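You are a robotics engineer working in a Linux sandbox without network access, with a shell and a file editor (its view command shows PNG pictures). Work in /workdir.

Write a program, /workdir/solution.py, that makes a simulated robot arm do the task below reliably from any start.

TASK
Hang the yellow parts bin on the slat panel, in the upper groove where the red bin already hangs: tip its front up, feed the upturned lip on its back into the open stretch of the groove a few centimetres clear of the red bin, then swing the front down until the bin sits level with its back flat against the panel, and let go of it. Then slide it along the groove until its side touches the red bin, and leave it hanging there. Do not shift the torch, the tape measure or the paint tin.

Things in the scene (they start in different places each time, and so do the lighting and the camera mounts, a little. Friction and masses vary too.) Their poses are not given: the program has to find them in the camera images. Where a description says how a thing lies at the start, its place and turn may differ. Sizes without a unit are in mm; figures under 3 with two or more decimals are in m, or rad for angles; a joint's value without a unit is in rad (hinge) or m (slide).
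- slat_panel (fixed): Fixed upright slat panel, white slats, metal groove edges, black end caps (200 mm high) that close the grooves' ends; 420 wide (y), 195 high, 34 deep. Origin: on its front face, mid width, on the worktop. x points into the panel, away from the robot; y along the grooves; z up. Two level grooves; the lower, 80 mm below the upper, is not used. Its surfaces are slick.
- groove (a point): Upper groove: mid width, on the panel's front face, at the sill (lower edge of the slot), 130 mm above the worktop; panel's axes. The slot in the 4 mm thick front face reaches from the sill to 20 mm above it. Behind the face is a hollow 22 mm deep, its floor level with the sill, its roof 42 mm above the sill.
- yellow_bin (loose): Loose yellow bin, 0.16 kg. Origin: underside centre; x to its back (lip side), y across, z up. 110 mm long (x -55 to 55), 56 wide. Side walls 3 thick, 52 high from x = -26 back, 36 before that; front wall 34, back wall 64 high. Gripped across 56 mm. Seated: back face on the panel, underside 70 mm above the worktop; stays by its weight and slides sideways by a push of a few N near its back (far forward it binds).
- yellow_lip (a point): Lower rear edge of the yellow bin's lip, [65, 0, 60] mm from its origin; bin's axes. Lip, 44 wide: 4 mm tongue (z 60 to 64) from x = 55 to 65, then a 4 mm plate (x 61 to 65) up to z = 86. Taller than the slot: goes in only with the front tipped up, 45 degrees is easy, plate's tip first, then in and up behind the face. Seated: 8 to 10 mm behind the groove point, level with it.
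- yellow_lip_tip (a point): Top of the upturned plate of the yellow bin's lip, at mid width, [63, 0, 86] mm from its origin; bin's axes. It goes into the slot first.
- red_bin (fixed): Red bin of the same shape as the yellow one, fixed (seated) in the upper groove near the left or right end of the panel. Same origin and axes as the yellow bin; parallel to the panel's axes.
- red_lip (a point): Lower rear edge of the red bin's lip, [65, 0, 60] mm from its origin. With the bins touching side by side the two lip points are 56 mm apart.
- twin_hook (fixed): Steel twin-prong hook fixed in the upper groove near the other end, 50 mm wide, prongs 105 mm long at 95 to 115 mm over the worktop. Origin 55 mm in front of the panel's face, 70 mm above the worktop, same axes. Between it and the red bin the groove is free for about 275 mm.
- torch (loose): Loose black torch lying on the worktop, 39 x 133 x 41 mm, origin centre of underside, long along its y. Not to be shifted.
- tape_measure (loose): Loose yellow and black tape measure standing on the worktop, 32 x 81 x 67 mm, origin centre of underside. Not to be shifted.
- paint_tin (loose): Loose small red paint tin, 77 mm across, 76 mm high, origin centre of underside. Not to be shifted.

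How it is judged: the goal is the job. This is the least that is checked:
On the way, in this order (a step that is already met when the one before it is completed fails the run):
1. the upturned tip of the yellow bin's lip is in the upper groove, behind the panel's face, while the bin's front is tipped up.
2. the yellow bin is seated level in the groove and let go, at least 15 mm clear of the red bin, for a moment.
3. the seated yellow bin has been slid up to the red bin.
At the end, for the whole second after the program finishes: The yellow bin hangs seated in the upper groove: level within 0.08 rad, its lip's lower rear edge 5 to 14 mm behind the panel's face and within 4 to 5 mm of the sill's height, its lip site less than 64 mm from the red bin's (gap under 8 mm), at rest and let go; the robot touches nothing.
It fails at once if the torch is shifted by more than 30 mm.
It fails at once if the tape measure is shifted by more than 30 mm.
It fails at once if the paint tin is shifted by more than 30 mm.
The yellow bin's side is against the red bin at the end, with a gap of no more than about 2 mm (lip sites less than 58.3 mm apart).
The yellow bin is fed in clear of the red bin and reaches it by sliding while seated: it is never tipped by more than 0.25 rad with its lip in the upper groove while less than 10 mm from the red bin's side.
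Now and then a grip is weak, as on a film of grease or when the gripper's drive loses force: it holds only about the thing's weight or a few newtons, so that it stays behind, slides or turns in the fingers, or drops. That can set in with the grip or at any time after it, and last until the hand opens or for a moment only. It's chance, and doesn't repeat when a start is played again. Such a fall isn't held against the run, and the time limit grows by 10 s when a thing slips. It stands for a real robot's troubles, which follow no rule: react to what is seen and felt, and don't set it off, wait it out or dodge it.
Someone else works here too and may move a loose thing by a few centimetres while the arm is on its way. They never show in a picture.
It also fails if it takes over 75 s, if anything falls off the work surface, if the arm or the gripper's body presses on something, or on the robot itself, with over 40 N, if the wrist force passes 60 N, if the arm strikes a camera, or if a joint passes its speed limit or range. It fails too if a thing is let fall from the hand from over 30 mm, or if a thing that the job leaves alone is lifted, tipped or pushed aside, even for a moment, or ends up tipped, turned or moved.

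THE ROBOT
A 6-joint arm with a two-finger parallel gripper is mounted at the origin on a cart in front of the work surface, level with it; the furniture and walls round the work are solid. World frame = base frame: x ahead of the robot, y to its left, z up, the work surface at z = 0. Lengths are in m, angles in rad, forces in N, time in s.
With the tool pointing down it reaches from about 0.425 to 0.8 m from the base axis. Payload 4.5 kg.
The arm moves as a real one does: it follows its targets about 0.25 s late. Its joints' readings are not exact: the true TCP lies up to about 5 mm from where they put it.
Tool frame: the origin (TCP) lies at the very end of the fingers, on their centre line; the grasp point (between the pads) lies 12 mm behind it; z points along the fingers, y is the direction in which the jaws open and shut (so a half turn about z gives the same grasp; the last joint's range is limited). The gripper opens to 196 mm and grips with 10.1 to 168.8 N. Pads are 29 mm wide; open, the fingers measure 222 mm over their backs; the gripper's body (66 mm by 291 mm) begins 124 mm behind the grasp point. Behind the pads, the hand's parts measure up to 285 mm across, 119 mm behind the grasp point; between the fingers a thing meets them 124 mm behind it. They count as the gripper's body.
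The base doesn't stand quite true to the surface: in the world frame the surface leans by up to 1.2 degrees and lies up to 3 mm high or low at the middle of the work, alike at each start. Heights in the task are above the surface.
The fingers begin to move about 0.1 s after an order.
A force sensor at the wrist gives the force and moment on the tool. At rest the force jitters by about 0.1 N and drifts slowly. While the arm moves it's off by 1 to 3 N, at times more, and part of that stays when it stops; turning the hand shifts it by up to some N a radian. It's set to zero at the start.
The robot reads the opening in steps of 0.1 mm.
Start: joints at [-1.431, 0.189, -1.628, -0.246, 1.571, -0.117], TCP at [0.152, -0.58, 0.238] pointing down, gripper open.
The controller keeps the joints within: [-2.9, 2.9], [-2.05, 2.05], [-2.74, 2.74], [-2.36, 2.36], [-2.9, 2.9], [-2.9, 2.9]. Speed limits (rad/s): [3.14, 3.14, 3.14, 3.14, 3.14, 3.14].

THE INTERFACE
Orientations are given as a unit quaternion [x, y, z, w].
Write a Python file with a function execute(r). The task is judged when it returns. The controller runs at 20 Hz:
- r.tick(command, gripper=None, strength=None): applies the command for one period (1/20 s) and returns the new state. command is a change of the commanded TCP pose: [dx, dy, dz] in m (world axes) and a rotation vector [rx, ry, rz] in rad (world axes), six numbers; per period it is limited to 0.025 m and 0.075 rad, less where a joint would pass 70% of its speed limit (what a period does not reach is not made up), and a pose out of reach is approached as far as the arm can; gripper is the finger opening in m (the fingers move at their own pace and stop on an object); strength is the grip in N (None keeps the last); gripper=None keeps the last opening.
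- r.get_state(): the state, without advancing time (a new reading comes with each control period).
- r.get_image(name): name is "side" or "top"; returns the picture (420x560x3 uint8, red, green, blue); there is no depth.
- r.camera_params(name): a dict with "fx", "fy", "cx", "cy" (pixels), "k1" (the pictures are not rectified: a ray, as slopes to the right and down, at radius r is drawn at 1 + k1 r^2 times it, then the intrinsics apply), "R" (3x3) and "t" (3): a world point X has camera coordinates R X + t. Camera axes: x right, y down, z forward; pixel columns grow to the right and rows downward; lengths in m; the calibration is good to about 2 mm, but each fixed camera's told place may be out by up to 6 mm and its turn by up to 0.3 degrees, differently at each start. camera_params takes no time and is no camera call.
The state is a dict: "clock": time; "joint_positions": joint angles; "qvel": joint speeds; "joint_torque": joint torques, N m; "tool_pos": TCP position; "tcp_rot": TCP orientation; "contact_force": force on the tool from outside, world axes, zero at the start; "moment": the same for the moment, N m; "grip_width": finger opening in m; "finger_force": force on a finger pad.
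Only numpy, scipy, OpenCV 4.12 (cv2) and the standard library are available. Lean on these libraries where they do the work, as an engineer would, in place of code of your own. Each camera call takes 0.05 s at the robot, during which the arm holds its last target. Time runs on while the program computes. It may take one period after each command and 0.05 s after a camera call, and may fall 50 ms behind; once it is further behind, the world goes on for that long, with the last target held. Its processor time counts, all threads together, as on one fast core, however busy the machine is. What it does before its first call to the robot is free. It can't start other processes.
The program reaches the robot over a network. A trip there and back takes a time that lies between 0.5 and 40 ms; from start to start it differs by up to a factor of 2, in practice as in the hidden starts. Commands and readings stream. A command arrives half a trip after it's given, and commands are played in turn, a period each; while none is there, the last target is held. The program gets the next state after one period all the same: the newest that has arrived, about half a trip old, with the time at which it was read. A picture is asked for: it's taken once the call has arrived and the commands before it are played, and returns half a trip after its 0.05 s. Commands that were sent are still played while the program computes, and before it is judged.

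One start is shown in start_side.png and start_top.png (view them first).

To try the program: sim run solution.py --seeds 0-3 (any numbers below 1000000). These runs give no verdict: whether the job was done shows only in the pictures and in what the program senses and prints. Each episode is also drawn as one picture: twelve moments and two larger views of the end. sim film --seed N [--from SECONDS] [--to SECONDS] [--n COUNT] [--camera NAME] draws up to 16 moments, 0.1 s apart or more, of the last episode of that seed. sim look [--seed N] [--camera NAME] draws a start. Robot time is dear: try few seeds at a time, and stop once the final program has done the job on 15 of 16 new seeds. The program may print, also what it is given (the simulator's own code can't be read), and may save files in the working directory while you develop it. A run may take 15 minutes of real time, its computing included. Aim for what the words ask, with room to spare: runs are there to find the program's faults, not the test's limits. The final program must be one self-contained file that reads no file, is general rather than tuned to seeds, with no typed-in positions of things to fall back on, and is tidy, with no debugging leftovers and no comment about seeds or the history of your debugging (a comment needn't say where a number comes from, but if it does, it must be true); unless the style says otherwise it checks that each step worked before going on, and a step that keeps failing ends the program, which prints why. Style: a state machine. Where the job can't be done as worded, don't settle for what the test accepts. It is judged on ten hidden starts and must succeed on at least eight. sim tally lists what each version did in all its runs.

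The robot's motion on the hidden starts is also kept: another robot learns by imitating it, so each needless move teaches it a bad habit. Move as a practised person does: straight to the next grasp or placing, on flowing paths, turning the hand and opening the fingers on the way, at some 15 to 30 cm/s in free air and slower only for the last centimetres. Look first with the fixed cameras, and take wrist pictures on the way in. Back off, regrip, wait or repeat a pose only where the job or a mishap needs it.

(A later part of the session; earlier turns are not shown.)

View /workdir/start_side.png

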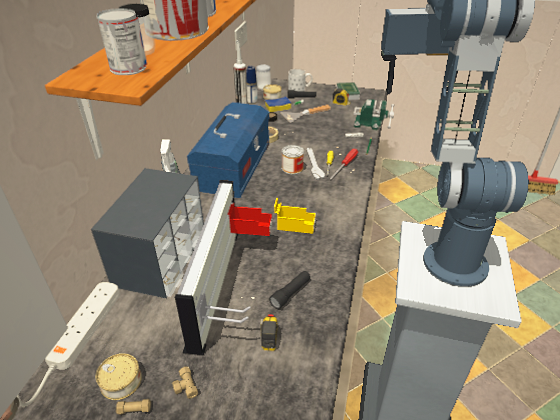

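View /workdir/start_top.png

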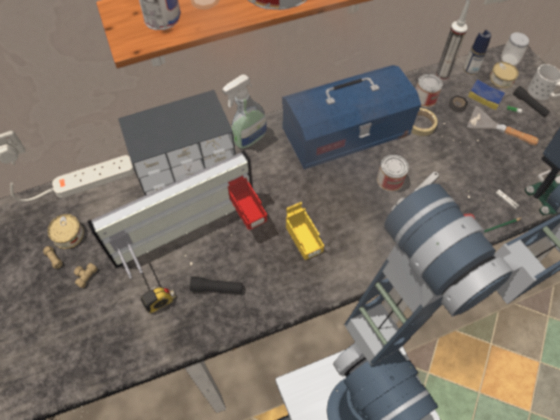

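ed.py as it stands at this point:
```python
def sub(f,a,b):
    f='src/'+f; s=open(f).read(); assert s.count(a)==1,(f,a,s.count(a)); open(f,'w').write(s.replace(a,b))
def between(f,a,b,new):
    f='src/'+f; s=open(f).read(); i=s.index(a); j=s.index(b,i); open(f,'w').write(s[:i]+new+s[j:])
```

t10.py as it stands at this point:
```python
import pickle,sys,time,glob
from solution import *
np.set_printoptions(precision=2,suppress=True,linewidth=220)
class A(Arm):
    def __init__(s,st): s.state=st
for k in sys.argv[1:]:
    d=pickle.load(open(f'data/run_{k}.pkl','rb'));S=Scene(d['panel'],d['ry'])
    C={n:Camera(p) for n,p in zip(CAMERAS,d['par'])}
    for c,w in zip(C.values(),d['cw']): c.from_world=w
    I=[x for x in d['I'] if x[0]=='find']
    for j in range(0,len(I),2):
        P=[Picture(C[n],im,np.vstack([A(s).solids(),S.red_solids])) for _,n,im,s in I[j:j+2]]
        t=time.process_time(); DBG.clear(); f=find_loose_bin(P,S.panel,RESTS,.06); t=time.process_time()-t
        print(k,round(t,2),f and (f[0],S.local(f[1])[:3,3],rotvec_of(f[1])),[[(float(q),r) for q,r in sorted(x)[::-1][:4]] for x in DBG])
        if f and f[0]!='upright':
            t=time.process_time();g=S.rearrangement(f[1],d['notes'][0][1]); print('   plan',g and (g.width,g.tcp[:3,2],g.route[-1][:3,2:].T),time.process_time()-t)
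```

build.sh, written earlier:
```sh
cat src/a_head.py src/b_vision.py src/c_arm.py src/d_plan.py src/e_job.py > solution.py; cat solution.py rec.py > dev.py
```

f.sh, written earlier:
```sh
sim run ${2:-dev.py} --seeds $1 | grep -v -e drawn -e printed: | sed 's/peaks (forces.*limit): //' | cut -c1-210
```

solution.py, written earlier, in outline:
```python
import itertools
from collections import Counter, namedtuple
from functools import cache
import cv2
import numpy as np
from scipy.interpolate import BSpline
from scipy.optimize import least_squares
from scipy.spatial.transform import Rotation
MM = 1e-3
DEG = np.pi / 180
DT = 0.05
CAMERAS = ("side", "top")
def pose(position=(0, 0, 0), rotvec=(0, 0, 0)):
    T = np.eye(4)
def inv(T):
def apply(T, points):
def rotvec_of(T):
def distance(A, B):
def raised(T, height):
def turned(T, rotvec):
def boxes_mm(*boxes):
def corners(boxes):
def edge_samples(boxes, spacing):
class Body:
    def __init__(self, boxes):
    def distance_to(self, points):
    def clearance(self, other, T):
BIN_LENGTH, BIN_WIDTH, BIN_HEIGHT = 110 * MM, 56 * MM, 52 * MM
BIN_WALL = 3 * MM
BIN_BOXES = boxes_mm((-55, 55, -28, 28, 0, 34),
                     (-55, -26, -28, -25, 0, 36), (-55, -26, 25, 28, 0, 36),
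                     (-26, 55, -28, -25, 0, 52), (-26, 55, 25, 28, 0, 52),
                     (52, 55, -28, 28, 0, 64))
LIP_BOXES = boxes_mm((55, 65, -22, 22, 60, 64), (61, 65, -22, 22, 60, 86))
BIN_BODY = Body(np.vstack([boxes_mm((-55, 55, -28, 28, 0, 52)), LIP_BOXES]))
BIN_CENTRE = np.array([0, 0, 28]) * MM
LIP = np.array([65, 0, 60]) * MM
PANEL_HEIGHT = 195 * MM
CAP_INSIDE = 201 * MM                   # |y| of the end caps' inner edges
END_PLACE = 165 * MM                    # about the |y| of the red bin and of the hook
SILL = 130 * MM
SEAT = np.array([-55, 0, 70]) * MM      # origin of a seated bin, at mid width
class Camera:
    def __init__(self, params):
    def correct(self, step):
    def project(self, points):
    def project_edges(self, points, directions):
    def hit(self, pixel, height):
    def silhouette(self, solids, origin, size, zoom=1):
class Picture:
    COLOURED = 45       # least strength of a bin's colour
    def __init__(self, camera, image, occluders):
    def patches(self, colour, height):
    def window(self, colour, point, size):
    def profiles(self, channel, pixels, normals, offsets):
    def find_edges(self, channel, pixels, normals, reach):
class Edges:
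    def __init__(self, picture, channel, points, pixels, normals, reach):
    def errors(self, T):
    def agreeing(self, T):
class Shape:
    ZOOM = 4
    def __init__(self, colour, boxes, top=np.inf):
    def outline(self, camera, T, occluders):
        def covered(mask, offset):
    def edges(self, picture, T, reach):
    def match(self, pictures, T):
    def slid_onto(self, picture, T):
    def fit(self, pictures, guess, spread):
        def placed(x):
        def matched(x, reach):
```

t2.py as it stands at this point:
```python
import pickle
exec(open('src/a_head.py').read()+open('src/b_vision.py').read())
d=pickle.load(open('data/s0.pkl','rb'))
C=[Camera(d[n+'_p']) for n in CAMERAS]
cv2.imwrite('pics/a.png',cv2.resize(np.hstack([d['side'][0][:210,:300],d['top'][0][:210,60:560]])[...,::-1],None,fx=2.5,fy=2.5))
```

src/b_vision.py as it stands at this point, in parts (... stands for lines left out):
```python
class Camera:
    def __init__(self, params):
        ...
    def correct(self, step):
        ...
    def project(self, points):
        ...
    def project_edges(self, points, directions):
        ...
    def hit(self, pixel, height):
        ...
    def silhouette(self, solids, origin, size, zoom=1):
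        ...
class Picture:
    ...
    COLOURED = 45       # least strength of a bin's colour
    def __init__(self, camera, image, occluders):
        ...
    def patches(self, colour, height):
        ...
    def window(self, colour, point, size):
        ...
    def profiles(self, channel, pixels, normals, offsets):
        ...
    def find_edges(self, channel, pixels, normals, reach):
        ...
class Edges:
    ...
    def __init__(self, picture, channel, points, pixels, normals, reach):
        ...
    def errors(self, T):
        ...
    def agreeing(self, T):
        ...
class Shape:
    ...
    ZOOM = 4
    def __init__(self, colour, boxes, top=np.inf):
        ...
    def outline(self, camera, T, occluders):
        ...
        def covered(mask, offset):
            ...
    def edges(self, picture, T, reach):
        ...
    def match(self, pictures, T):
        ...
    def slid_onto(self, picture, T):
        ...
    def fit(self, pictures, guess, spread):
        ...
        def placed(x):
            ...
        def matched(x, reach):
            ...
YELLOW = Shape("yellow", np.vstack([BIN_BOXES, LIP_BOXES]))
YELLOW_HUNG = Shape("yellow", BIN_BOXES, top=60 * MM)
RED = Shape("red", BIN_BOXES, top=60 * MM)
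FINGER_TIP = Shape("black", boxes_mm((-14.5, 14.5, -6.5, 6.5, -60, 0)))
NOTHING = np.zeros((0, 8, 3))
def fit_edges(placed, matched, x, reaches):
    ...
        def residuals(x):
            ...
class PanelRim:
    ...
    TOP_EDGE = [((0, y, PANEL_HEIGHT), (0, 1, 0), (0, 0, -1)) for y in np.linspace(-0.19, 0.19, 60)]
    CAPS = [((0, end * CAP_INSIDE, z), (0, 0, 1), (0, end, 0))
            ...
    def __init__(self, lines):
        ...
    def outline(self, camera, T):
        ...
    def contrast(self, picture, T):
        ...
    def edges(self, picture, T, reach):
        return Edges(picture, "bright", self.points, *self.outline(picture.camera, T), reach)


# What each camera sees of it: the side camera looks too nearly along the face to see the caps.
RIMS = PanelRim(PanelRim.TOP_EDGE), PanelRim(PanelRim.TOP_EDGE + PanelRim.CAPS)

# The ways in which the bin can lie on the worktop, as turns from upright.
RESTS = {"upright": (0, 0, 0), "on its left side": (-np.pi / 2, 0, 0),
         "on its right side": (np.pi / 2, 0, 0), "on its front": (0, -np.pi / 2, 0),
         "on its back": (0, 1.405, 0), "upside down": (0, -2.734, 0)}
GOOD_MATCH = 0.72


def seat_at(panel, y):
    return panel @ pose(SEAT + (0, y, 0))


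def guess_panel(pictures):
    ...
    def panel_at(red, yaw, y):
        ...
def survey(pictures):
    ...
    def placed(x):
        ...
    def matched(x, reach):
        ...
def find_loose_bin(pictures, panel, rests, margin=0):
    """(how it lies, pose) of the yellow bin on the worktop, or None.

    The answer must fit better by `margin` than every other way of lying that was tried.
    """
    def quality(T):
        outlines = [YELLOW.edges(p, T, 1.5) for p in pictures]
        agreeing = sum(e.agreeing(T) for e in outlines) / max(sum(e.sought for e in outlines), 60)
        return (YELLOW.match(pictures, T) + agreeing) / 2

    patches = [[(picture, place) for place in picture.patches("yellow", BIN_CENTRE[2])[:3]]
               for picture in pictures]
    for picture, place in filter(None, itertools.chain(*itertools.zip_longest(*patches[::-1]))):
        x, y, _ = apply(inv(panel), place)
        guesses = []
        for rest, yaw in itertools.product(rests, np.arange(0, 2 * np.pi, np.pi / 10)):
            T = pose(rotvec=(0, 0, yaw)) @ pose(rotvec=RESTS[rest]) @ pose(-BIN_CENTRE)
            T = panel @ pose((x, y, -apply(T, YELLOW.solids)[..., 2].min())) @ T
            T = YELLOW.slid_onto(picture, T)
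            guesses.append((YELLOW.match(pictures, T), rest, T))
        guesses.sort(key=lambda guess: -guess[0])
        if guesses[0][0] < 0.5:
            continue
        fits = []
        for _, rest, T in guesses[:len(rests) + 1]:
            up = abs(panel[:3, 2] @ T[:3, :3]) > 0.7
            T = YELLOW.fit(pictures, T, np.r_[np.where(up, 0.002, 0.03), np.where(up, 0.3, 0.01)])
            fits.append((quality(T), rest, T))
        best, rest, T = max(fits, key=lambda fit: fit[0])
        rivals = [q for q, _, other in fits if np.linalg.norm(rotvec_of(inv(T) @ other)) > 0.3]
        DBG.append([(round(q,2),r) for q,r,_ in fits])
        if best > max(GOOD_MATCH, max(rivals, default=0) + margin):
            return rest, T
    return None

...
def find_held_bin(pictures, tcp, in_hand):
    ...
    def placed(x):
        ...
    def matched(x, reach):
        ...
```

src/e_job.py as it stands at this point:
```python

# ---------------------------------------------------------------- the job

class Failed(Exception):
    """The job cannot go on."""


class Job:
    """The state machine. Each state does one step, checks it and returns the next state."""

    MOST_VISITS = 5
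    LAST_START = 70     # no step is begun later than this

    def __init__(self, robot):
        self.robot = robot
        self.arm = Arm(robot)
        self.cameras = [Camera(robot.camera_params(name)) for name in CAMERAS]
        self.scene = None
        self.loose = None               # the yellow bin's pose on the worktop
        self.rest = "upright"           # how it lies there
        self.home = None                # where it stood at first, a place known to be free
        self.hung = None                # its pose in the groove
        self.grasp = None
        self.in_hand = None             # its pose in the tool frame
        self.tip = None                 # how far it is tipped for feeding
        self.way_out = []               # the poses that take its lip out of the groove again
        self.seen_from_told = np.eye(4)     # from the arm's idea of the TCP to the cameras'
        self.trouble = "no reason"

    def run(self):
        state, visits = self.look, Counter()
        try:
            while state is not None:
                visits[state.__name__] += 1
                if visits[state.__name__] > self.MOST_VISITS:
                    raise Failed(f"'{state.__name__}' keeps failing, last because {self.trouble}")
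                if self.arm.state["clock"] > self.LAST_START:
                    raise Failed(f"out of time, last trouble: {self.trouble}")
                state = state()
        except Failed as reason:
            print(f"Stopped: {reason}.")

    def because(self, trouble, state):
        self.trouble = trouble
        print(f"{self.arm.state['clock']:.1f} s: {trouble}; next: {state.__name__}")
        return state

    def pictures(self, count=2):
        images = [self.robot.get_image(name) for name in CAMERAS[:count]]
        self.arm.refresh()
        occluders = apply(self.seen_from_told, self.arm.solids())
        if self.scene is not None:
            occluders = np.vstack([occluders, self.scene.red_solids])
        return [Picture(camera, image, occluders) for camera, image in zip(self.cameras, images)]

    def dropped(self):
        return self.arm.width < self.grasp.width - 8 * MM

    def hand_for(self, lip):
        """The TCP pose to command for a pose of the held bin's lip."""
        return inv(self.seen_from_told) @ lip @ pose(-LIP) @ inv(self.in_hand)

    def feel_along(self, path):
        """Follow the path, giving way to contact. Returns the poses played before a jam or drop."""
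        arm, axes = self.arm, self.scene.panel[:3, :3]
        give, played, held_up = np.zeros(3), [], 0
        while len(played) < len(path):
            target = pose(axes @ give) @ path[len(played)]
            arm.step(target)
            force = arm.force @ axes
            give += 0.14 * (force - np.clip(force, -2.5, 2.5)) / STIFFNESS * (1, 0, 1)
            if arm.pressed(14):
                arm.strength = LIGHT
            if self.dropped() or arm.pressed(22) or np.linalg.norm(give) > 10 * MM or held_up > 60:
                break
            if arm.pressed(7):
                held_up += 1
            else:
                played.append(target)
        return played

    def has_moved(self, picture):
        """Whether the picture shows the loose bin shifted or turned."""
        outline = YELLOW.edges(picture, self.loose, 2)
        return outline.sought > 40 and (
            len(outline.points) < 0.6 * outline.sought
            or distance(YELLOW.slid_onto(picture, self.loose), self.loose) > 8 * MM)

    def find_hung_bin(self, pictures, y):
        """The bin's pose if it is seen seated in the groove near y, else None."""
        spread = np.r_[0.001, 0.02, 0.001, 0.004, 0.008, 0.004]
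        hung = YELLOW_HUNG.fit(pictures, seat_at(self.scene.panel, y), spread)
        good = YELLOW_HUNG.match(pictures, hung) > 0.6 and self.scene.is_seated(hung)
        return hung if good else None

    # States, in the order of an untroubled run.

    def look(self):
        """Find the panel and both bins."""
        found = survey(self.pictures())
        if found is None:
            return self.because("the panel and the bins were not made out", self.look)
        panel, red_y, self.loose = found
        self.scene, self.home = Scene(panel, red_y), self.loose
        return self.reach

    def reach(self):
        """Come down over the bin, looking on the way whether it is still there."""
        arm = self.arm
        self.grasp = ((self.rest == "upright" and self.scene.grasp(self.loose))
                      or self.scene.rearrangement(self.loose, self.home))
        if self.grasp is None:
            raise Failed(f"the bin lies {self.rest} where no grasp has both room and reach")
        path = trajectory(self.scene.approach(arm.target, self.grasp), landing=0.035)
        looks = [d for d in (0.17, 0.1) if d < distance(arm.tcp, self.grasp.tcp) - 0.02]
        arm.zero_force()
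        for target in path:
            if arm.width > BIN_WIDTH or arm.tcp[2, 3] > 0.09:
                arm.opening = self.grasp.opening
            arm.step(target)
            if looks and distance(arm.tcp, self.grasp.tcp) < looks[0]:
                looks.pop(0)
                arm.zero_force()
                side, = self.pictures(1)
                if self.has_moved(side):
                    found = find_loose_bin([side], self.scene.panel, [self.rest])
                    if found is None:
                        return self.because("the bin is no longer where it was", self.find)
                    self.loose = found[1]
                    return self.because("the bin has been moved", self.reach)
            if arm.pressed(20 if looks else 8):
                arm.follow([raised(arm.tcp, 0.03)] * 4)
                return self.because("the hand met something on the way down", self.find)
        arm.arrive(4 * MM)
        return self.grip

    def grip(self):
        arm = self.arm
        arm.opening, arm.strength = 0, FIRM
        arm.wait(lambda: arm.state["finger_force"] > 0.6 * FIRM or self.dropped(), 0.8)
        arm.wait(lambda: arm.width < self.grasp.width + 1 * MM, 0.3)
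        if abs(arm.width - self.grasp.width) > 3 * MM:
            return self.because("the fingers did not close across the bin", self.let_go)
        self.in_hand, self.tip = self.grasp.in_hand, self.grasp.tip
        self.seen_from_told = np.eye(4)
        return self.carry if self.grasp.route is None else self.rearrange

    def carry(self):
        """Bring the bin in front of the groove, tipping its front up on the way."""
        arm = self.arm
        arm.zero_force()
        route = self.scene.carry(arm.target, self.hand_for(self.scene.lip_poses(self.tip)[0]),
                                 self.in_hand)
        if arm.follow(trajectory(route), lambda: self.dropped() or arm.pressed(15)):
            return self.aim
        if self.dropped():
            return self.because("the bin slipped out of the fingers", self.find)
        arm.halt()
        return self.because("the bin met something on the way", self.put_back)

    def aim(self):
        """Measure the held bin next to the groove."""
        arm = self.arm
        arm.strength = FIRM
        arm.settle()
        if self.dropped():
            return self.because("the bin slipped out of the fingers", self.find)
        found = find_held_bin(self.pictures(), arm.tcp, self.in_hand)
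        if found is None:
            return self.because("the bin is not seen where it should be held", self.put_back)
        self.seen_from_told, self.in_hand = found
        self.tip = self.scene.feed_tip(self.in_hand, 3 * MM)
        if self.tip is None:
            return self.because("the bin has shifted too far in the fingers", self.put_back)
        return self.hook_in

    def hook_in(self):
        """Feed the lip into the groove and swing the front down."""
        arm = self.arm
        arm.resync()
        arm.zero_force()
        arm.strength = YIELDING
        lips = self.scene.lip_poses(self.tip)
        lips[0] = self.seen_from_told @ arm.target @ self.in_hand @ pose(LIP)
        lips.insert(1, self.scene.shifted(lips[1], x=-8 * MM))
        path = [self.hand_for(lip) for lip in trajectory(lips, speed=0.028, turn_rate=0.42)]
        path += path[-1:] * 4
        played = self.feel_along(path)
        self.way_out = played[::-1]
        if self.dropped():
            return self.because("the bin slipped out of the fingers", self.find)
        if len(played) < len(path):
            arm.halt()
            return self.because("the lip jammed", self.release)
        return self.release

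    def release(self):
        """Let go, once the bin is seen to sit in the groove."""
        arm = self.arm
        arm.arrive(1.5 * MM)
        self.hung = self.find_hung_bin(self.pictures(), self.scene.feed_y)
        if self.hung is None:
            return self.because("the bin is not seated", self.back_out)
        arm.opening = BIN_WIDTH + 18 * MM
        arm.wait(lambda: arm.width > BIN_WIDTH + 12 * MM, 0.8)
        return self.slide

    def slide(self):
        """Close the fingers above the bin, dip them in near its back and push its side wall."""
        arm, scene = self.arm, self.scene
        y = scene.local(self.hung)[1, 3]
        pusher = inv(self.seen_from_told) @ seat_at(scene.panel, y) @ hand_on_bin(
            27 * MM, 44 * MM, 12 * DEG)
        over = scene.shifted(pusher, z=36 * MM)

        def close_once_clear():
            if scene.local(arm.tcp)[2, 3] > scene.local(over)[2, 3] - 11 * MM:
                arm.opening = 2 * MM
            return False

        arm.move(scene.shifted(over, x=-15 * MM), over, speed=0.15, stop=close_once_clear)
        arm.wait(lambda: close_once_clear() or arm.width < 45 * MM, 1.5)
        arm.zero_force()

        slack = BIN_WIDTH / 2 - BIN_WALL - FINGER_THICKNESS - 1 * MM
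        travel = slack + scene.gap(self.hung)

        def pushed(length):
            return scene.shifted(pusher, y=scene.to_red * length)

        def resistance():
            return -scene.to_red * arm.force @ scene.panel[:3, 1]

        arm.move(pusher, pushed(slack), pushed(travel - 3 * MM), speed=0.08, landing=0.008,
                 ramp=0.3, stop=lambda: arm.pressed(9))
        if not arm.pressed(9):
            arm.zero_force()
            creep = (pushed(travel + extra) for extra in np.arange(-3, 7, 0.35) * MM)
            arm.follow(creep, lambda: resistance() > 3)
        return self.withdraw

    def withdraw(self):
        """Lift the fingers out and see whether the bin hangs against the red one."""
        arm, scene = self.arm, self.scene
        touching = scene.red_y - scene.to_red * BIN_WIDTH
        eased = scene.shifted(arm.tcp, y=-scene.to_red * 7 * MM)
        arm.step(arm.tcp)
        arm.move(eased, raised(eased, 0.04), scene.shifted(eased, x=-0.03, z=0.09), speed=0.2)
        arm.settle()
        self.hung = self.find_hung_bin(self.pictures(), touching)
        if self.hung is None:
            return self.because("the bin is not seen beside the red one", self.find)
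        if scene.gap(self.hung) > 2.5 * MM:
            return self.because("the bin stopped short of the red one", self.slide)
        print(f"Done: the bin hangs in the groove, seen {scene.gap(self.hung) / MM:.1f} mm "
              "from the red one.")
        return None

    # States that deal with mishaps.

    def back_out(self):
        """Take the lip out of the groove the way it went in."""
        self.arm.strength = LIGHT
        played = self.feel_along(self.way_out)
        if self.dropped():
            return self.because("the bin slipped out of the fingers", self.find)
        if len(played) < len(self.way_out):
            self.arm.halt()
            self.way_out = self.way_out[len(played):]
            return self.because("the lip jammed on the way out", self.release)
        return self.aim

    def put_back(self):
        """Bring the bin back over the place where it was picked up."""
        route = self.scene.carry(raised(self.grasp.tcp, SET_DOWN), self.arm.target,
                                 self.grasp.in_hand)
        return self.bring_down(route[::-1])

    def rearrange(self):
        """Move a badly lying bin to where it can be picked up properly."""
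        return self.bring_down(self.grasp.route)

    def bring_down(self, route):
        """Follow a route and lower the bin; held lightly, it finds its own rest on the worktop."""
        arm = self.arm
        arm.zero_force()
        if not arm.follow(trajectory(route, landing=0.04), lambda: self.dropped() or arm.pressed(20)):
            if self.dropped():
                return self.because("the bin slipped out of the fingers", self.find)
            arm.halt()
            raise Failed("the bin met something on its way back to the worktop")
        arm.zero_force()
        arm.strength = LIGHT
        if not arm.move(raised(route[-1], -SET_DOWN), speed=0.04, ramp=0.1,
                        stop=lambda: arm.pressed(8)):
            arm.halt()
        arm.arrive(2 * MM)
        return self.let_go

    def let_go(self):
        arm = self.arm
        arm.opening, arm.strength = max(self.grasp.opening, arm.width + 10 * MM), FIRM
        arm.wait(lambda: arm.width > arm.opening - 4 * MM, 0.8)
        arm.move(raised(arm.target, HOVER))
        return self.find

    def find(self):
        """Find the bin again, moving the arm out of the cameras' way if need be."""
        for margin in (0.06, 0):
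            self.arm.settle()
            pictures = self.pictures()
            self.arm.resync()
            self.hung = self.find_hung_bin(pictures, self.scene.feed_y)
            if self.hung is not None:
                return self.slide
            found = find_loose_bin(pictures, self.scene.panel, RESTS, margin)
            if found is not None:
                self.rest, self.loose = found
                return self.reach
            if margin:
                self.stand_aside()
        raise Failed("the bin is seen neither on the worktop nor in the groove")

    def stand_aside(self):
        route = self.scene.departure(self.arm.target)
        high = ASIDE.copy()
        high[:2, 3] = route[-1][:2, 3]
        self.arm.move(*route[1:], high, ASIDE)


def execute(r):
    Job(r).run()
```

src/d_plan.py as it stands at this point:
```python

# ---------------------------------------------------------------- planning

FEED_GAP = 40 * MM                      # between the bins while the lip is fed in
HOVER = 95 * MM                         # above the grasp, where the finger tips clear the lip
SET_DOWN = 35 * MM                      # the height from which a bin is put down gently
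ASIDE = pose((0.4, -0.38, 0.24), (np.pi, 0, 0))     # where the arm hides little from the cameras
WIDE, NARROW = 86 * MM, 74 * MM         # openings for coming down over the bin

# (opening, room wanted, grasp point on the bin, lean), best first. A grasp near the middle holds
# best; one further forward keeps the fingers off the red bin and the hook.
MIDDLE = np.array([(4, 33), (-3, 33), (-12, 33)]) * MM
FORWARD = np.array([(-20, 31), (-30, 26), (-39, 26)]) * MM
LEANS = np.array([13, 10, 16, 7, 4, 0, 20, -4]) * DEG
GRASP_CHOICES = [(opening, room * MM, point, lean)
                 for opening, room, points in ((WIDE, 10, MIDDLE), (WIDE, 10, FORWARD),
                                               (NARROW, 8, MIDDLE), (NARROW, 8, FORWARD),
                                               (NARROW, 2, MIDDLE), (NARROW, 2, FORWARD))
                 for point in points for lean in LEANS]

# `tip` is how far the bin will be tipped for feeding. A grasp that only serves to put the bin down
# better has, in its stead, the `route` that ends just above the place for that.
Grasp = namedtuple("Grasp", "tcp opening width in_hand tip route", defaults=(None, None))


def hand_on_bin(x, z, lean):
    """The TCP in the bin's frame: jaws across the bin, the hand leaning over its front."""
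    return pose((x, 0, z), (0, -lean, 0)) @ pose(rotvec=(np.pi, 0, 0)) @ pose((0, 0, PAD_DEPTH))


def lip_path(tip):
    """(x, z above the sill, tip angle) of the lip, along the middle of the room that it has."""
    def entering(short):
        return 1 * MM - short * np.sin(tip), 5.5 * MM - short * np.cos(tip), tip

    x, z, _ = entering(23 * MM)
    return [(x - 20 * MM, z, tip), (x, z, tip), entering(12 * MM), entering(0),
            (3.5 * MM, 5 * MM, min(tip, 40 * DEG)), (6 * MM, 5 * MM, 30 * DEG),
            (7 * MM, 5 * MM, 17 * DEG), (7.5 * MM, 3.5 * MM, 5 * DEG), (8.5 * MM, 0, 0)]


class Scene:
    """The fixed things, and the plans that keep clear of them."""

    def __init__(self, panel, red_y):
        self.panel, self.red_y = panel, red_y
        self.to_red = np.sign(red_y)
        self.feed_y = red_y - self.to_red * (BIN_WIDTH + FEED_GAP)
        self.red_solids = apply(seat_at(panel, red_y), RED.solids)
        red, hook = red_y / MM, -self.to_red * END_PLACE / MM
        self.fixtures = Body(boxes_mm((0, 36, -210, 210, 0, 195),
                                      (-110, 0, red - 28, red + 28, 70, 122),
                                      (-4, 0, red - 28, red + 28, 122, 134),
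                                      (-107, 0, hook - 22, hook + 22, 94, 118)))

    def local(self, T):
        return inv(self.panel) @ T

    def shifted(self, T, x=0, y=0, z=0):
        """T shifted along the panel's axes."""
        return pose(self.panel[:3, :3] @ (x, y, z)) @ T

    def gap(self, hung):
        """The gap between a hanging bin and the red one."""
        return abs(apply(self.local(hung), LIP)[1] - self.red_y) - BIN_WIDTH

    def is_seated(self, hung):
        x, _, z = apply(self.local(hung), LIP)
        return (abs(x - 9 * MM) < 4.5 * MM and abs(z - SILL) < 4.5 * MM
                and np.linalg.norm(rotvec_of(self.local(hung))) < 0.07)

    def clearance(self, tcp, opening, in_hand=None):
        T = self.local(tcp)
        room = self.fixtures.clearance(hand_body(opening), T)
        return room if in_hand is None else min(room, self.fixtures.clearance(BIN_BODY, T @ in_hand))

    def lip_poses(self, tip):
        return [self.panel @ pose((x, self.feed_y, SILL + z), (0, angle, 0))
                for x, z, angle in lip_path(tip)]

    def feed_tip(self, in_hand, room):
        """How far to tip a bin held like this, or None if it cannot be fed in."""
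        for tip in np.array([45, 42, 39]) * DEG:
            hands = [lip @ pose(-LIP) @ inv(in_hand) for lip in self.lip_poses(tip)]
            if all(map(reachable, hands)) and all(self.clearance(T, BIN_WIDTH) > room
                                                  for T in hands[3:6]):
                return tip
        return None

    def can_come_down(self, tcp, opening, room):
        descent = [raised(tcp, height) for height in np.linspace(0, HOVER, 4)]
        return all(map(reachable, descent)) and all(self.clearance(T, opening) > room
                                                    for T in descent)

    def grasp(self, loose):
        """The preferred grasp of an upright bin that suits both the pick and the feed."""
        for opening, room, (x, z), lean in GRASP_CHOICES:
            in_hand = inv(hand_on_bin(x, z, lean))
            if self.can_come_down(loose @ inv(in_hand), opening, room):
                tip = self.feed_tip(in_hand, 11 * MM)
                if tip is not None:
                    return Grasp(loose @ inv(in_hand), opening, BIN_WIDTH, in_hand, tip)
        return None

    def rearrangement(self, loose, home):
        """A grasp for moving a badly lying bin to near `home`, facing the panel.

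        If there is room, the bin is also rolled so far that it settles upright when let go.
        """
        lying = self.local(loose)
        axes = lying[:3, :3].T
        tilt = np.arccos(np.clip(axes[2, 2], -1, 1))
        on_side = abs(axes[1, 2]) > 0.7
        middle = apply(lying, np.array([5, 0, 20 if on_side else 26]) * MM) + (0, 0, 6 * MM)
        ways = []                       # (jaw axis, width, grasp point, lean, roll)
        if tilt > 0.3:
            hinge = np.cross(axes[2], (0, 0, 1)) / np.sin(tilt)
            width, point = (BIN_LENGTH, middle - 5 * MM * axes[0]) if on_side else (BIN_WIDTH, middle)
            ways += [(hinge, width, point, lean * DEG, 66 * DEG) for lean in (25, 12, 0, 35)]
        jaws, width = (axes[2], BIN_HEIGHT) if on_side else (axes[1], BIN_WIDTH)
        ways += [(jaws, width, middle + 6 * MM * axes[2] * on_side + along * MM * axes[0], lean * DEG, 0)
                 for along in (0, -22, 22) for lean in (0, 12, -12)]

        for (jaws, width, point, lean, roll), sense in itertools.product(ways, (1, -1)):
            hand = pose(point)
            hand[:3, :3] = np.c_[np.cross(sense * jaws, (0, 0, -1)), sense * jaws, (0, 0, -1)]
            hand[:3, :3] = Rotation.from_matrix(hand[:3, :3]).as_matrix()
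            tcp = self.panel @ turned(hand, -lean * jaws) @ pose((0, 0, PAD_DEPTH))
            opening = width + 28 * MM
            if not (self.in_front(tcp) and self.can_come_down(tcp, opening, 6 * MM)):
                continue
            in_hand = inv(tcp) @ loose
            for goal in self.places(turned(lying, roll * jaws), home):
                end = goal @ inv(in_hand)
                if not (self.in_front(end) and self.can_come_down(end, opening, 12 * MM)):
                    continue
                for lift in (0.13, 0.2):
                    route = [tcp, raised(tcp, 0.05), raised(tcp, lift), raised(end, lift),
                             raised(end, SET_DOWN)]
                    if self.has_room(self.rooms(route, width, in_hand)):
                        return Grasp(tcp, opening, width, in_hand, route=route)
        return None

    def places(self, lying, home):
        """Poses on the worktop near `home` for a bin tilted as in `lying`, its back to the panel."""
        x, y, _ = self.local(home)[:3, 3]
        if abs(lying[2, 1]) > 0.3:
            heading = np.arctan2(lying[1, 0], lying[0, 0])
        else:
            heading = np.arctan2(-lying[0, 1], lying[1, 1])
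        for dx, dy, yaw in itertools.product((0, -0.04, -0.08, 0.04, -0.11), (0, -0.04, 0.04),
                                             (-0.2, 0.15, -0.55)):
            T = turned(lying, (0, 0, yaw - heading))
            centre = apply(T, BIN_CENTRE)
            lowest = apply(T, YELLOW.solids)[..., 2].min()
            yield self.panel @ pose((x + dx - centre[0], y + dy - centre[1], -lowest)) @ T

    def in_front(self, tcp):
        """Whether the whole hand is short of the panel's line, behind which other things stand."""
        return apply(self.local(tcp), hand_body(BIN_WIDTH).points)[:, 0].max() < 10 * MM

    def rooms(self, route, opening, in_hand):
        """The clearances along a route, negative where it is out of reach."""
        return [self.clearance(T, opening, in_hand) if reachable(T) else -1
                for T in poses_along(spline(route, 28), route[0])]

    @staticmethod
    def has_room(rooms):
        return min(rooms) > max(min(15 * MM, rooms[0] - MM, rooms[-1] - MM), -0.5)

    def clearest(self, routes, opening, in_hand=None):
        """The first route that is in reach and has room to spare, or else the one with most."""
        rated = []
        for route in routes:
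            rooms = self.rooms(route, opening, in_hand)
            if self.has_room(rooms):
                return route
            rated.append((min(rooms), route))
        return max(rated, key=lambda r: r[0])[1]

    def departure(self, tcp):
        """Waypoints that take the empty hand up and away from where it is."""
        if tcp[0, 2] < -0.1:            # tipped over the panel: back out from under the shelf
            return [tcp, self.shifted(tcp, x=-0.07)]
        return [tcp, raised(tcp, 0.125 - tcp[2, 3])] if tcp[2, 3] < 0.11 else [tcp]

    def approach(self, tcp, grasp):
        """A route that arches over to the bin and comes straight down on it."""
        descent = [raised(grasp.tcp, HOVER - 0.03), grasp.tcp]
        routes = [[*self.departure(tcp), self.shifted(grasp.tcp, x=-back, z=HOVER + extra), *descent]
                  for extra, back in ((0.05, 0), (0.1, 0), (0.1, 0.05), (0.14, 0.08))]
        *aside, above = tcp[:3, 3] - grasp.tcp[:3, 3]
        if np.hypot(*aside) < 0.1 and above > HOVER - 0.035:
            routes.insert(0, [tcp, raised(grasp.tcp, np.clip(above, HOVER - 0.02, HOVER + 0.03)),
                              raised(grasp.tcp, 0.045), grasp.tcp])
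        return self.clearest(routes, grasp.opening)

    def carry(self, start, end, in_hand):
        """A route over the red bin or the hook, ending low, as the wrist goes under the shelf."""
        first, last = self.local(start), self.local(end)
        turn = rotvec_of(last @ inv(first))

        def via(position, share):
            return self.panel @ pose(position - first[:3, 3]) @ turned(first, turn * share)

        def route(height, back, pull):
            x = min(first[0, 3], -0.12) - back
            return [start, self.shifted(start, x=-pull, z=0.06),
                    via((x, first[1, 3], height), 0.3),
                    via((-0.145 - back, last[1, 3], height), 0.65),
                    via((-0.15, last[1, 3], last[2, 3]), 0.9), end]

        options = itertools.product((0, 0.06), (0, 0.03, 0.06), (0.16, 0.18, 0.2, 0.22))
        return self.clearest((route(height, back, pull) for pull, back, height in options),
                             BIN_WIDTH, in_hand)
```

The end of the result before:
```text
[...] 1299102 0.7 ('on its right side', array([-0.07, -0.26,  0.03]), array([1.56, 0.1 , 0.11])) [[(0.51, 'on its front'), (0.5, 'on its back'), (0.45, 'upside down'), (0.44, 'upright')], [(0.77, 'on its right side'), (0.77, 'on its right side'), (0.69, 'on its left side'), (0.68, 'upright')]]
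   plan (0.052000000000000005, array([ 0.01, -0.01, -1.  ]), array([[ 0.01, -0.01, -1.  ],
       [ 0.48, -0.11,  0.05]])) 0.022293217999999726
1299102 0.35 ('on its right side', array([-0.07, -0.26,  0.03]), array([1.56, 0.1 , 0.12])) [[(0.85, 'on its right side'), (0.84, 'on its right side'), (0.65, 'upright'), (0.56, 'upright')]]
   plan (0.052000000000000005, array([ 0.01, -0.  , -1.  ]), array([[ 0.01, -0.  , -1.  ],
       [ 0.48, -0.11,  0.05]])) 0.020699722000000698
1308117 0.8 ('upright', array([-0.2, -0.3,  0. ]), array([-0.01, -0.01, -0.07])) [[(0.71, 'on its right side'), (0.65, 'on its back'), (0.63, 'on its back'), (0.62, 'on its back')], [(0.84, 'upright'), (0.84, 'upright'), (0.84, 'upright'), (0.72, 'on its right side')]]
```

```bash
cd /workdir; python3 - <<'E'
from ed import *
between('b_vision.py','    patches = [[(picture, place)','        guesses.sort','''    def guesses_at(picture, place):
        x, y, _ = apply(inv(panel), place)
        for rest, yaw in itertools.product(rests, np.arange(0, 2 * np.pi, np.pi / 10)):
            T = pose(rotvec=(0, 0, yaw)) @ pose(rotvec=RESTS[rest]) @ pose(-BIN_CENTRE)
            T = panel @ pose((x, y, -apply(T, YELLOW.solids)[..., 2].min())) @ T
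            T = YELLOW.slid_onto(picture, T)
            yield YELLOW.match(pictures, T), rest, T

    patches = [picture.patches("yellow", BIN_CENTRE[2])[:3] for picture in pictures]
    for places in itertools.zip_longest(*patches):
        guesses = [guess for picture, place in zip(pictures, places) if place is not None
                   for guess in guesses_at(picture, place)]
''')
sub('b_vision.py','guesses[:len(rests) + 1]','guesses[:len(rests) + len(pictures)]')
sub('b_vision.py','GOOD_MATCH = 0.72','GOOD_MATCH = 0.74')
between('e_job.py','    def find_hung_bin','    # States, in the order','''    def find_hung_bin(self, pictures, gaps):
        """The bin's pose if it is seen seated at about one of these gaps from the red one."""
        guess = max(map(self.scene.seat, gaps), key=lambda T: YELLOW_HUNG.match(pictures, T))
        hung = YELLOW_HUNG.fit(pictures, guess, np.r_[0.001, 0.02, 0.001, 0.004, 0.008, 0.004])
        good = YELLOW_HUNG.match(pictures, hung) > 0.68 and self.scene.is_seated(hung)
        return hung if good else None

''')
sub('e_job.py','self.find_hung_bin(self.pictures(), self.scene.feed_y)','self.find_hung_bin(self.pictures(), [FEED_GAP])')
sub('e_job.py','self.find_hung_bin(pictures, self.scene.feed_y)','self.find_hung_bin(pictures, np.arange(0, 0.15, 0.01))')
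sub('e_job.py','self.find_hung_bin(self.pictures(), touching)','self.find_hung_bin(self.pictures(), np.arange(0, FEED_GAP, 0.008))')
sub('e_job.py','''        touching = scene.red_y - scene.to_red * BIN_WIDTH
''','')
sub('e_job.py','''        y = scene.local(self.hung)[1, 3]
        pusher = inv(self.seen_from_told) @ seat_at(scene.panel, y) @ hand_on_bin(
            27 * MM, 44 * MM, 12 * DEG)
''','''        gap = scene.gap(self.hung)
        pusher = inv(self.seen_from_told) @ scene.seat(gap) @ hand_on_bin(27 * MM, 44 * MM, 12 * DEG)
''')
sub('e_job.py','slack + scene.gap(self.hung)','slack + gap')
sub('d_plan.py','    def gap(self','''    def seat(self, gap):
        """The pose of a bin seated at this gap from the red one."""
        return seat_at(self.panel, self.red_y - self.to_red * (BIN_WIDTH + gap))

    def gap(self''')
E
sh build.sh; OMP_NUM_THREADS=1 python3 t10.py 1293064 1318413 1299105 1307730 1299102 1308117 | grep ^1 | cut -c1-250; cat dev.py inj.py > dev_inj.py; sh f.sh 1-2 dev_inj.py; sh f.sh 5 dev_inj.py; sh f.sh 11 dev_inj.py
```

```text
1293064 0.81 ('upright', array([-0.15, -0.23,  0.  ]), array([-0.01, -0.01, -0.31])) [[(0.92, 'upright'), (0.92, 'upright'), (0.92, 'upright'), (0.78, 'upright')]]
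1318413 0.73 ('on its right side', array([-0.29, -0.15,  0.03]), array([ 1.54, -0.3 , -0.28])) [[(0.82, 'on its right side'), (0.82, 'on its right side'), (0.64, 'upright'), (0.59, 'upright')]]
1299105 0.76 ('on its left side', array([-0.14, -0.06,  0.03]), array([-1.52, -0.46,  0.45])) [[(0.94, 'on its left side'), (0.93, 'on its left side'), (0.63, 'upright'), (0.63, 'upright')]]
1307730 0.81 ('upright', array([-0.17, -0.08,  0.  ]), array([ 0.  , -0.01, -0.26])) [[(0.86, 'upright'), (0.86, 'upright'), (0.86, 'upright'), (0.86, 'upright')]]
1299102 1.01 None [[(0.8, 'on its right side'), (0.8, 'on its right side'), (0.78, 'upright'), (0.61, 'on its left side')]]
1299102 0.75 ('on its right side', array([-0.07, -0.26,  0.03]), array([1.56, 0.1 , 0.11])) [[(0.77, 'on its right side'), (0.77, 'on its right side'), (0.69, 'on its left side'), (0.68, 'upright')]]
1299102 0.77 ('on its right side', array([-0.07, -0.26,  0.03]), array([1.56, 0.1 , 0.12])) [[(0.85, 'on its right side'), (0.84, 'on its right side'), (0.84, 'on its right side'), (0.84, 'on its right side')]]
1308117 0.64 ('upright', array([-0.2, -0.3,  0. ]), array([-0.01, -0.01, -0.07])) [[(0.84, 'upright'), (0.84, 'upright'), (0.84, 'upright'), (0.72, 'on its right side')]]
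seed 1: ran (46.51 s, 1.35 s of it while the program computed)
  {'wrist_N': 7.23, 'joint_speed': 0.56}
      0.0 look     F 0.0 panel [626.7 218.9  -3.3] yaw 0.16 red -170 bin [-178.  -299.9    0. ] yaw -0.20
      0.1 reach    F 4.0 
      4.8 grip     F 6.5 lean 13 x 4 open 86 tip 45 ff 33
    7.2 s: the bin slipped out of the fingers; next: find
      5.1 carry    F 5.8 minff 0
      7.2 find     F 4.9 on its right side [-285.9 -153.    27.9] [ 1.5 -0.4 -0.4] [[(0.92, 'upright'), (0.91, 'upright'), (0.91, 'upright')], [(0.86, 'ht side'), (0.86, 'ht side'), (0.66, 'upright'), (0.66, 'u
      8.1 reach    F 3.3 
     11.2 grip     F 2.9 
     11.5 rearrange F 6.8 
     14.9 let_go   F 4.0 
     16.0 find     F 4.0 on its right side [-173.8 -276.4   29.8] [ 1.6 -0.2 -0.2] [[(0.88, 'ht side'), (0.87, 'ht side'), (0.87, 'ht side'), (0.87, 'ht side')]]
     16.7 reach    F 6.0 
     21.2 grip     F 6.0 
     21.5 rearrange F 6.5 
     26.0 let_go   F 9.6 
     27.1 find     F 5.2 upright [-212.5 -347.8    0.7] [-0.   0.  -0.6] [[(0.94, 'upright'), (0.93, 'upright'), (0.93, 'upright'), (0.93, 'upright')]]
     27.8 reach    F 3.3 
     31.6 grip     F 3.7 lean 13 x 4 open 86 tip 45 ff 33
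     31.9 carry    F 6.9 minff 35
     34.6 aim      F 6.2 shift [2.  0.  0.1] slip [-2.1  0.  -0.7] [ 0.1 -0.   0. ]
     35.4 hook_in  F 2.7 minff 20
     39.4 release  F 4.6  lip [  8.7 -74.2 131.4] rot [ 0.  -0.1 -0. ] gap 39.9 iou 0.87
     39.8 slide    F 4.9 end 1.2
    Done: the bin hangs in the groove, seen 0.8 mm from the red one.
     43.5 withdraw F 5.4  lip [   9.2 -113.3  129.8] rot [ 0.  -0.3 -0.2] gap 0.8 iou 0.91
    key 1318413
seed 2: ran (41.69 s, 1.38 s of it while the program computed)
  {'wrist_N': 10.34, 'joint_speed': 0.55}; upsets: ['yellow_bin was moved 19 mm at 3.7 s']
      0.0 look     F 0.0 panel [628.2 223.1  -2.1] yaw -0.14 red -161 bin [ -66.3 -306.     0. ] yaw 0.74
    3.9 s: the bin has been moved; next: reach
      0.1 reach    F 3.3 
      3.9 reach    F 4.1 
      5.8 grip     F 2.4 lean 13 x 4 open 86 tip 45 ff 33
    8.7 s: the bin slipped out of the fingers; next: find
      6.1 carry    F 5.4 minff 0
      8.7 find     F 3.5 on its left side [-147.4  -62.5   28.7] [-1.5 -0.5  0.5] [[(0.97, 'upright'), (0.96, 'upright')], [(0.92, 'ft side'), (0.92, 'ft side'), (0.63, 'de down'), (0.63, 'de down')]]
      9.5 reach    F 2.7 
     14.4 grip     F 3.1 
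     14.7 rearrange F 4.1 
     19.9 let_go   F10.1 
     21.0 find     F 3.0 upright [ -99.7 -312.9   -0.2] [-0.   0.  -0.5] [[(0.92, 'upright'), (0.92, 'upright'), (0.92, 'upright'), (0.92, 'upright')]]
     21.8 reach    F 2.5 
     26.5 grip     F 3.4 lean 13 x 4 open 86 tip 45 ff 34
     26.8 carry    F 5.1 minff 35
     29.4 aim      F 3.2 shift [8.6 2.  1. ] slip [-9.  -0.  -0.4] [ 0.  -0.2 -0. ]
     30.2 hook_in  F10.9 minff 13
     34.6 release  F 3.0  lip [  9.7 -65.5 129.8] rot [ 0.  -0.1 -0.1] gap 39.8 iou 0.85
     34.9 slide    F 4.4 end 0.5
    Done: the bin hangs in the groove, seen 1.6 mm from the red one.
     38.7 withdraw F 6.8  lip [   8.8 -103.7  130.5] rot [-0.  -0.1 -0. ] gap 1.6 iou 0.88
    key 1299105
2 run
seed 5: ran (43.2 s, 2.76 s of it while the program computed)
  {'wrist_N': 6.67, 'joint_speed': 0.56}
      0.0 look     F 0.0 panel [583.2 215.4  -4.1] yaw -0.08 red 164 bin [ -79.2 -337.2    0. ] yaw -0.20
      0.1 reach    F 3.9 
      4.6 grip     F 3.5 lean 13 x 4 open 86 tip 45 ff 34
    6.8 s: the bin slipped out of the fingers; next: find
      4.9 carry    F 7.0 minff 0
      6.8 find     F 5.2 on its right side [ -63.7 -256.4   28.7] [1.6 0.2 0.2] [[(0.75, 'ht side'), (0.74, 'upright'), (0.74, 'upright'), (0.74, 'ht side')], [(0.82, 'ht side'), (0.82, 'ht side'), (0.67, 'upri
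     11.6 reach    F 3.8 
     15.1 grip     F 2.0 
     15.3 rearrange F 5.0 
     18.8 let_go   F 8.3 
     19.9 find     F 2.4 on its right side [ -70.7 -323.1   27.6] [ 1.6 -0.2 -0.2] [[(0.87, 'ht side'), (0.86, 'ht side'), (0.77, 'upright'), (0.71, 'upright')]]
     20.6 reach    F 3.2 
     22.8 grip     F 3.6 
     23.1 rearrange F 5.8 
     26.0 let_go   F 3.3 
     27.1 find     F 4.0 on its right side [ -76.7 -319.4   25.8] [ 1.6 -0.2 -0.2] [[(0.86, 'ht side'), (0.85, 'ht side'), (0.85, 'ht side'), (0.85, 'ht side')]]
     27.8 reach    F 3.4 
     29.6 grip     F 3.5 
     29.9 rearrange F 4.5 
     32.9 let_go   F 3.1 
     34.0 find     F 4.6 on its right side [ -76.  -319.6   25.7] [ 1.6 -0.2 -0.2] [[(0.84, 'ht side'), (0.84, 'ht side'), (0.83, 'ht side'), (0.83, 'ht side')]]
     34.7 reach    F 2.8 
     36.5 grip     F 2.6 
     36.8 rearrange F 4.4 
     39.7 let_go   F 3.6 
     40.8 find     F 3.7 on its right side [ -76.  -319.9   25.5] [ 1.6 -0.1 -0.1] [[(0.86, 'ht side'), (0.84, 'ht side'), (0.83, 'ht side'), (0.71, 'upright')]]
    Stopped: 'reach' keeps failing, last because the bin slipped out of the fingers.
    key 1299102
1 run
seed 11: ran (19.58 s, 0.24 s of it while the program computed)
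  {'wrist_N': 23.64, 'joint_speed': 0.45}
      0.0 look     F 0.0 panel [620.8 164.7  -2. ] yaw -0.17 red 170 bin [ -60.7 -303.2    0. ] yaw 0.46
      0.1 reach    F 4.5 
      5.1 grip     F 3.2 lean 13 x 4 open 86 tip 45 ff 35
      5.4 carry    F 5.1 minff 35
      8.4 aim      F 5.3 shift [ 4.8 -1.7  0.6] slip [-4.1 -0.   0.2] [ 0.1 -0.6 -0. ]
    12.3 s: the lip jammed; next: release
      9.2 hook_in  F29.9 minff 0
     12.3 release  F 5.3  lip [  8.5  73.2 129.4] rot [-0.  0. -0.] gap 40.5 iou 0.87
     12.9 slide    F 6.5 end 1.1
    Done: the bin hangs in the groove, seen 0.8 mm from the red one.
     16.6 withdraw F15.1  lip [  9.9 112.9 128.7] rot [-0.  -0.1  0. ] gap 0.8 iou 0.87
    key 1287957
1 run
```

```bash
cd /workdir; python3 - <<'E'
from ed import *
between('d_plan.py','    def rearrangement','    def places','''    def picks(self, loose):
        """Grasps within reach for a bin that lies anyhow, as (TCP, width, turn for setting it down).

        Those come first that let it be rolled so far that it settles upright when let go.
        """
        lying = self.local(loose)
        along, across, up = lying[:3, :3].T
        on_side = abs(across[2]) > 0.7
        middle = apply(lying, np.array([0, 0, 20 if on_side else 26]) * MM) + (0, 0, 6 * MM)
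        ways = []                       # (jaw axis, width, grasp point, lean, roll)
        if up[2] < 0.9:
            hinge = np.cross(up, (0, 0, 1)) / np.hypot(*up[:2])
            ways += [(hinge, BIN_LENGTH if on_side else BIN_WIDTH, middle, lean, 66)
                     for lean in (25, 12, 0, 35)]
        jaws, width, point = ((up, BIN_HEIGHT, middle + 6 * MM * up) if on_side
                              else (across, BIN_WIDTH, middle))
        ways += [(jaws, width, point + x * MM * along, lean, 0)
                 for x in (5, -15, 27) for lean in (0, 12, -12)]
        for (jaws, width, point, lean, roll), half_turn in itertools.product(ways, (0, np.pi)):
            yaw = np.arctan2(jaws[1], jaws[0]) % np.pi - np.pi / 2 + half_turn
            hand = turned(pose(point, (0, 0, yaw)) @ pose(rotvec=(np.pi, 0, 0)), -lean * DEG * jaws)
            tcp = self.panel @ hand @ pose((0, 0, PAD_DEPTH))
            if self.in_front(tcp) and self.can_come_down(tcp, width + SPARE_OPENING, 6 * MM):
                yield tcp, width, roll * DEG * jaws

    def rearrangement(self, loose, home):
        """A grasp and a route that leave a badly lying bin better placed, near `home`."""
        def helps(goal):
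            if goal[2, 2] > 0.9:
                return self.grasp(goal) is not None
            return any(roll.any() for _, _, roll in itertools.islice(self.picks(goal), 1))

        for tcp, width, roll in self.picks(loose):
            in_hand, opening = inv(tcp) @ loose, width + SPARE_OPENING
            for goal in self.places(turned(self.local(loose), roll), home):
                end = goal @ inv(in_hand)
                if not (self.in_front(end) and self.can_come_down(end, opening, 12 * MM)
                        and (roll.any() or helps(goal))):
                    continue
                for lift in (0.13, 0.2):
                    route = [tcp, raised(tcp, 0.05), raised(tcp, lift), raised(end, lift),
                             raised(end, SET_DOWN)]
                    if self.has_room(self.rooms(route, width, in_hand)):
                        return Grasp(tcp, opening, width, in_hand, route=route)
        return None

''')
sub('d_plan.py','SET_DOWN = 35 * MM ','SET_DOWN = 50 * MM ')
sub('d_plan.py','WIDE, NARROW =','SPARE_OPENING = 28 * MM                 # beyond the width of a bin that lies badly\nWIDE, NARROW =')
sub('e_job.py','MOST_VISITS = 5','MOST_VISITS = 6')
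E
sh build.sh
cat > t11.py <<'E'
import pickle,sys,time,glob
from solution import *
import solution
np.set_printoptions(precision=2,suppress=True,linewidth=220)
class A(Arm):
    def __init__(s,st): s.state=st
for f in sorted(glob.glob('data/run_*')):
    d=pickle.load(open(f,'rb'));S=Scene(d['panel'],d['ry'])
    C={n:Camera(p) for n,p in zip(CAMERAS,d['par'])}
    for c,w in zip(C.values(),d['cw']): c.from_world=w
    # tin lid
    im=d['I'][1][2]; g=cv2.cvtColor(im,cv2.COLOR_RGB2GRAY); u,v=C['top'].project(np.array([.57,-.32,.076])).astype(int)
    k=np.zeros((45,45),np.float32);cv2.ellipse(k,(22,22),(19,17),0,0,360,-1,-1);cv2.ellipse(k,(22,22),(14,12),0,0,360,1,-1)
    r=cv2.filter2D(g.astype(np.float32),-1,k)[v-35:v+35,u-35:u+35]; p=np.array(cv2.minMaxLoc(r)[3])+(u-35,v-35); tin=C['top'].hit(p,.076)
    B=[n[1] for n in d['notes'] if n[0]=='grip'][0]; t=apply(inv(B),tin)
    out='%s tin %s finger gap %.0f'%(f[9:16],tin[:2],(np.hypot(max(abs(t[0]-.004)-.02,0),max(abs(t[1])-.056,0))-.0385)*1e3)
    I=[x for x in d['I'] if x[0]=='release'][:2]
    if I:
      P=[Picture(C[n],im,np.vstack([A(s).solids(),S.red_solids])) for _,n,im,s in I]
      J=Job.__new__(Job); res=[]
      for off in (pose(),pose((.008,0,0)),pose((.012,0,0)),pose((0,0,.008)),pose((0,0,-.008)),pose((.01,0,.015)),pose((.009,0,.13),(0,.15,0))@pose((-.009,0,-.13))):
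        J.scene=Scene(d['panel']@off,d['ry']); res.append(int(J.find_hung_bin(P,[FEED_GAP]) is not None))
      out+=str(res)
    print(out)
rng=np.random.default_rng(1); c=Counter(); tm=0
for i in range(120):
    d=pickle.load(open(rng.choice(glob.glob('data/run_*')),'rb'));S=Scene(d['panel'],d['ry']); home=d['notes'][0][1]
    rest=rng.choice(list(RESTS),p=[.2,.25,.25,.1,.1,.1]); T=pose(rotvec=(0,0,rng.normal()*.9))@pose(rotvec=RESTS[rest])@pose(-BIN_CENTRE)
    T=S.panel@pose((rng.uniform(-.22,-.08),rng.uniform(-.33,.08),-apply(T,YELLOW.solids)[...,2].min()))@T
    steps=0
    while steps<4:
        if T[2,2]>.9 and S.grasp(T): break
        t=time.process_time(); g=S.rearrangement(T,home); tm=max(tm,time.process_time()-t)
        if g is None: steps='none@%d r%.2f'%(steps,np.hypot(*T[:2,3])); break
        T=S.local(raised(g.route[-1],-SET_DOWN)@g.in_hand); steps+=1
        if T[2,2]>.85: T=pose((*T[:2,3],0),(0,0,np.arctan2(T[1,0],T[0,0]) if abs(T[2,1])>.1 else np.arctan2(-T[0,1],T[1,1])))
        T=S.panel@T
    c[(str(rest),steps)]+=1
print(sorted(c.items(),key=str),tm)
E
OMP_NUM_THREADS=1 python3 t11.py
```

```text
1271331 tin [ 0.61 -0.33] finger gap 22[1, 1, 1, 1, 1, 1, 1]
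1277104 tin [ 0.58 -0.33] finger gap 86[1, 1, 1, 1, 1, 1, 1]
1277347 tin [ 0.6  -0.36] finger gap 188[1, 1, 1, 1, 1, 1, 1]
1287957 tin [ 0.57 -0.39] finger gap 175[1, 1, 1, 1, 1, 1, 1]
1290924 tin [ 0.54 -0.32] finger gap 58[1, 1, 1, 1, 1, 1, 1]
1291607 tin [ 0.58 -0.36] finger gap 142[1, 1, 1, 1, 1, 1, 1]
1293064 tin [ 0.56 -0.31] finger gap 109[1, 1, 1, 1, 1, 1, 1]
1296736 tin [ 0.6  -0.34] finger gap 112[1, 1, 1, 1, 1, 1, 1]
1296875 tin [ 0.58 -0.35] finger gap 119[1, 1, 1, 1, 1, 1, 1]
1299102 tin [ 0.55 -0.31] finger gap 111
1299105 tin [ 0.57 -0.34] finger gap 163[1, 1, 1, 1, 1, 1, 1]
1304338 tin [ 0.57 -0.35] finger gap 210[1, 1, 1, 1, 1, 1, 1]
1304666 tin [ 0.51 -0.25] finger gap 140[1, 1, 1, 1, 1, 1, 1]
1307730 tin [ 0.6  -0.36] finger gap 150[1, 1, 1, 1, 1, 1, 1]
1307761 tin [ 0.58 -0.33] finger gap 58[1, 1, 1, 1, 1, 1, 1]
1308117 tin [ 0.56 -0.35] finger gap 175[1, 1, 1, 1, 1, 1, 1]
1310496 tin [ 0.56 -0.33] finger gap 168[1, 1, 1, 1, 1, 1, 1]
1318413 tin [ 0.61 -0.34] finger gap 163[1, 1, 1, 1, 1, 1, 1]
[(('on its back', 'none@0 r0.44'), 1), (('on its back', 'none@0 r0.47'), 2), (('on its back', 'none@0 r0.49'), 1), (('on its back', 'none@0 r0.52'), 1), (('on its back', 4), 4), (('on its front', 'none@0 r0.47'), 1), (('on its front', 'none@0 r0.54'), 1), (('on its front', 'none@0 r0.58'), 1), (('on its front', 1), 8), (('on its front', 2), 1), (('on its front', 4), 3), (('on its left side', 'none@0 r0.45'), 1), (('on its left side', 'none@0 r0.46'), 1), (('on its left side', 'none@0 r0.48'), 4), (('on its left side', 'none@0 r0.49'), 2), (('on its left side', 'none@0 r0.50'), 1), (('on its left side', 'none@0 r0.52'), 1), (('on its left side', 'none@0 r0.54'), 1), (('on its left side', 'none@0 r0.57'), 1), (('on its left side', 1), 18), (('on its left side', 2), 8), (('on its left side', 4), 1), (('on its right side', 'none@0 r0.39'), 1), (('on its right side', 'none@0 r0.47'), 1), (('on its right side', 'none@0 r0.52'), 1), (('on its right side', 'none@0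 r0.53'), 1), (('on its right side', 'none@0 r0.57'), 1), (('on its right side', 'none@0 r0.60'), 1), (('on its right side', 1), 8), (('on its right side', 2), 11), (('on its right side', 4), 1), (('upright', 'none@0 r0.54'), 1), (('upright', 0), 14), (('upright', 1), 1), (('upside down', 'none@0 r0.50'), 1), (('upside down', 'none@0 r0.53'), 1), (('upside down', 'none@0 r0.55'), 1), (('upside down', 'none@0 r0.59'), 1), (('upside down', 'none@0 r0.61'), 1), (('upside down', 2), 3), (('upside down', 3), 1), (('upside down', 4), 6)] 16.83325760400001
```

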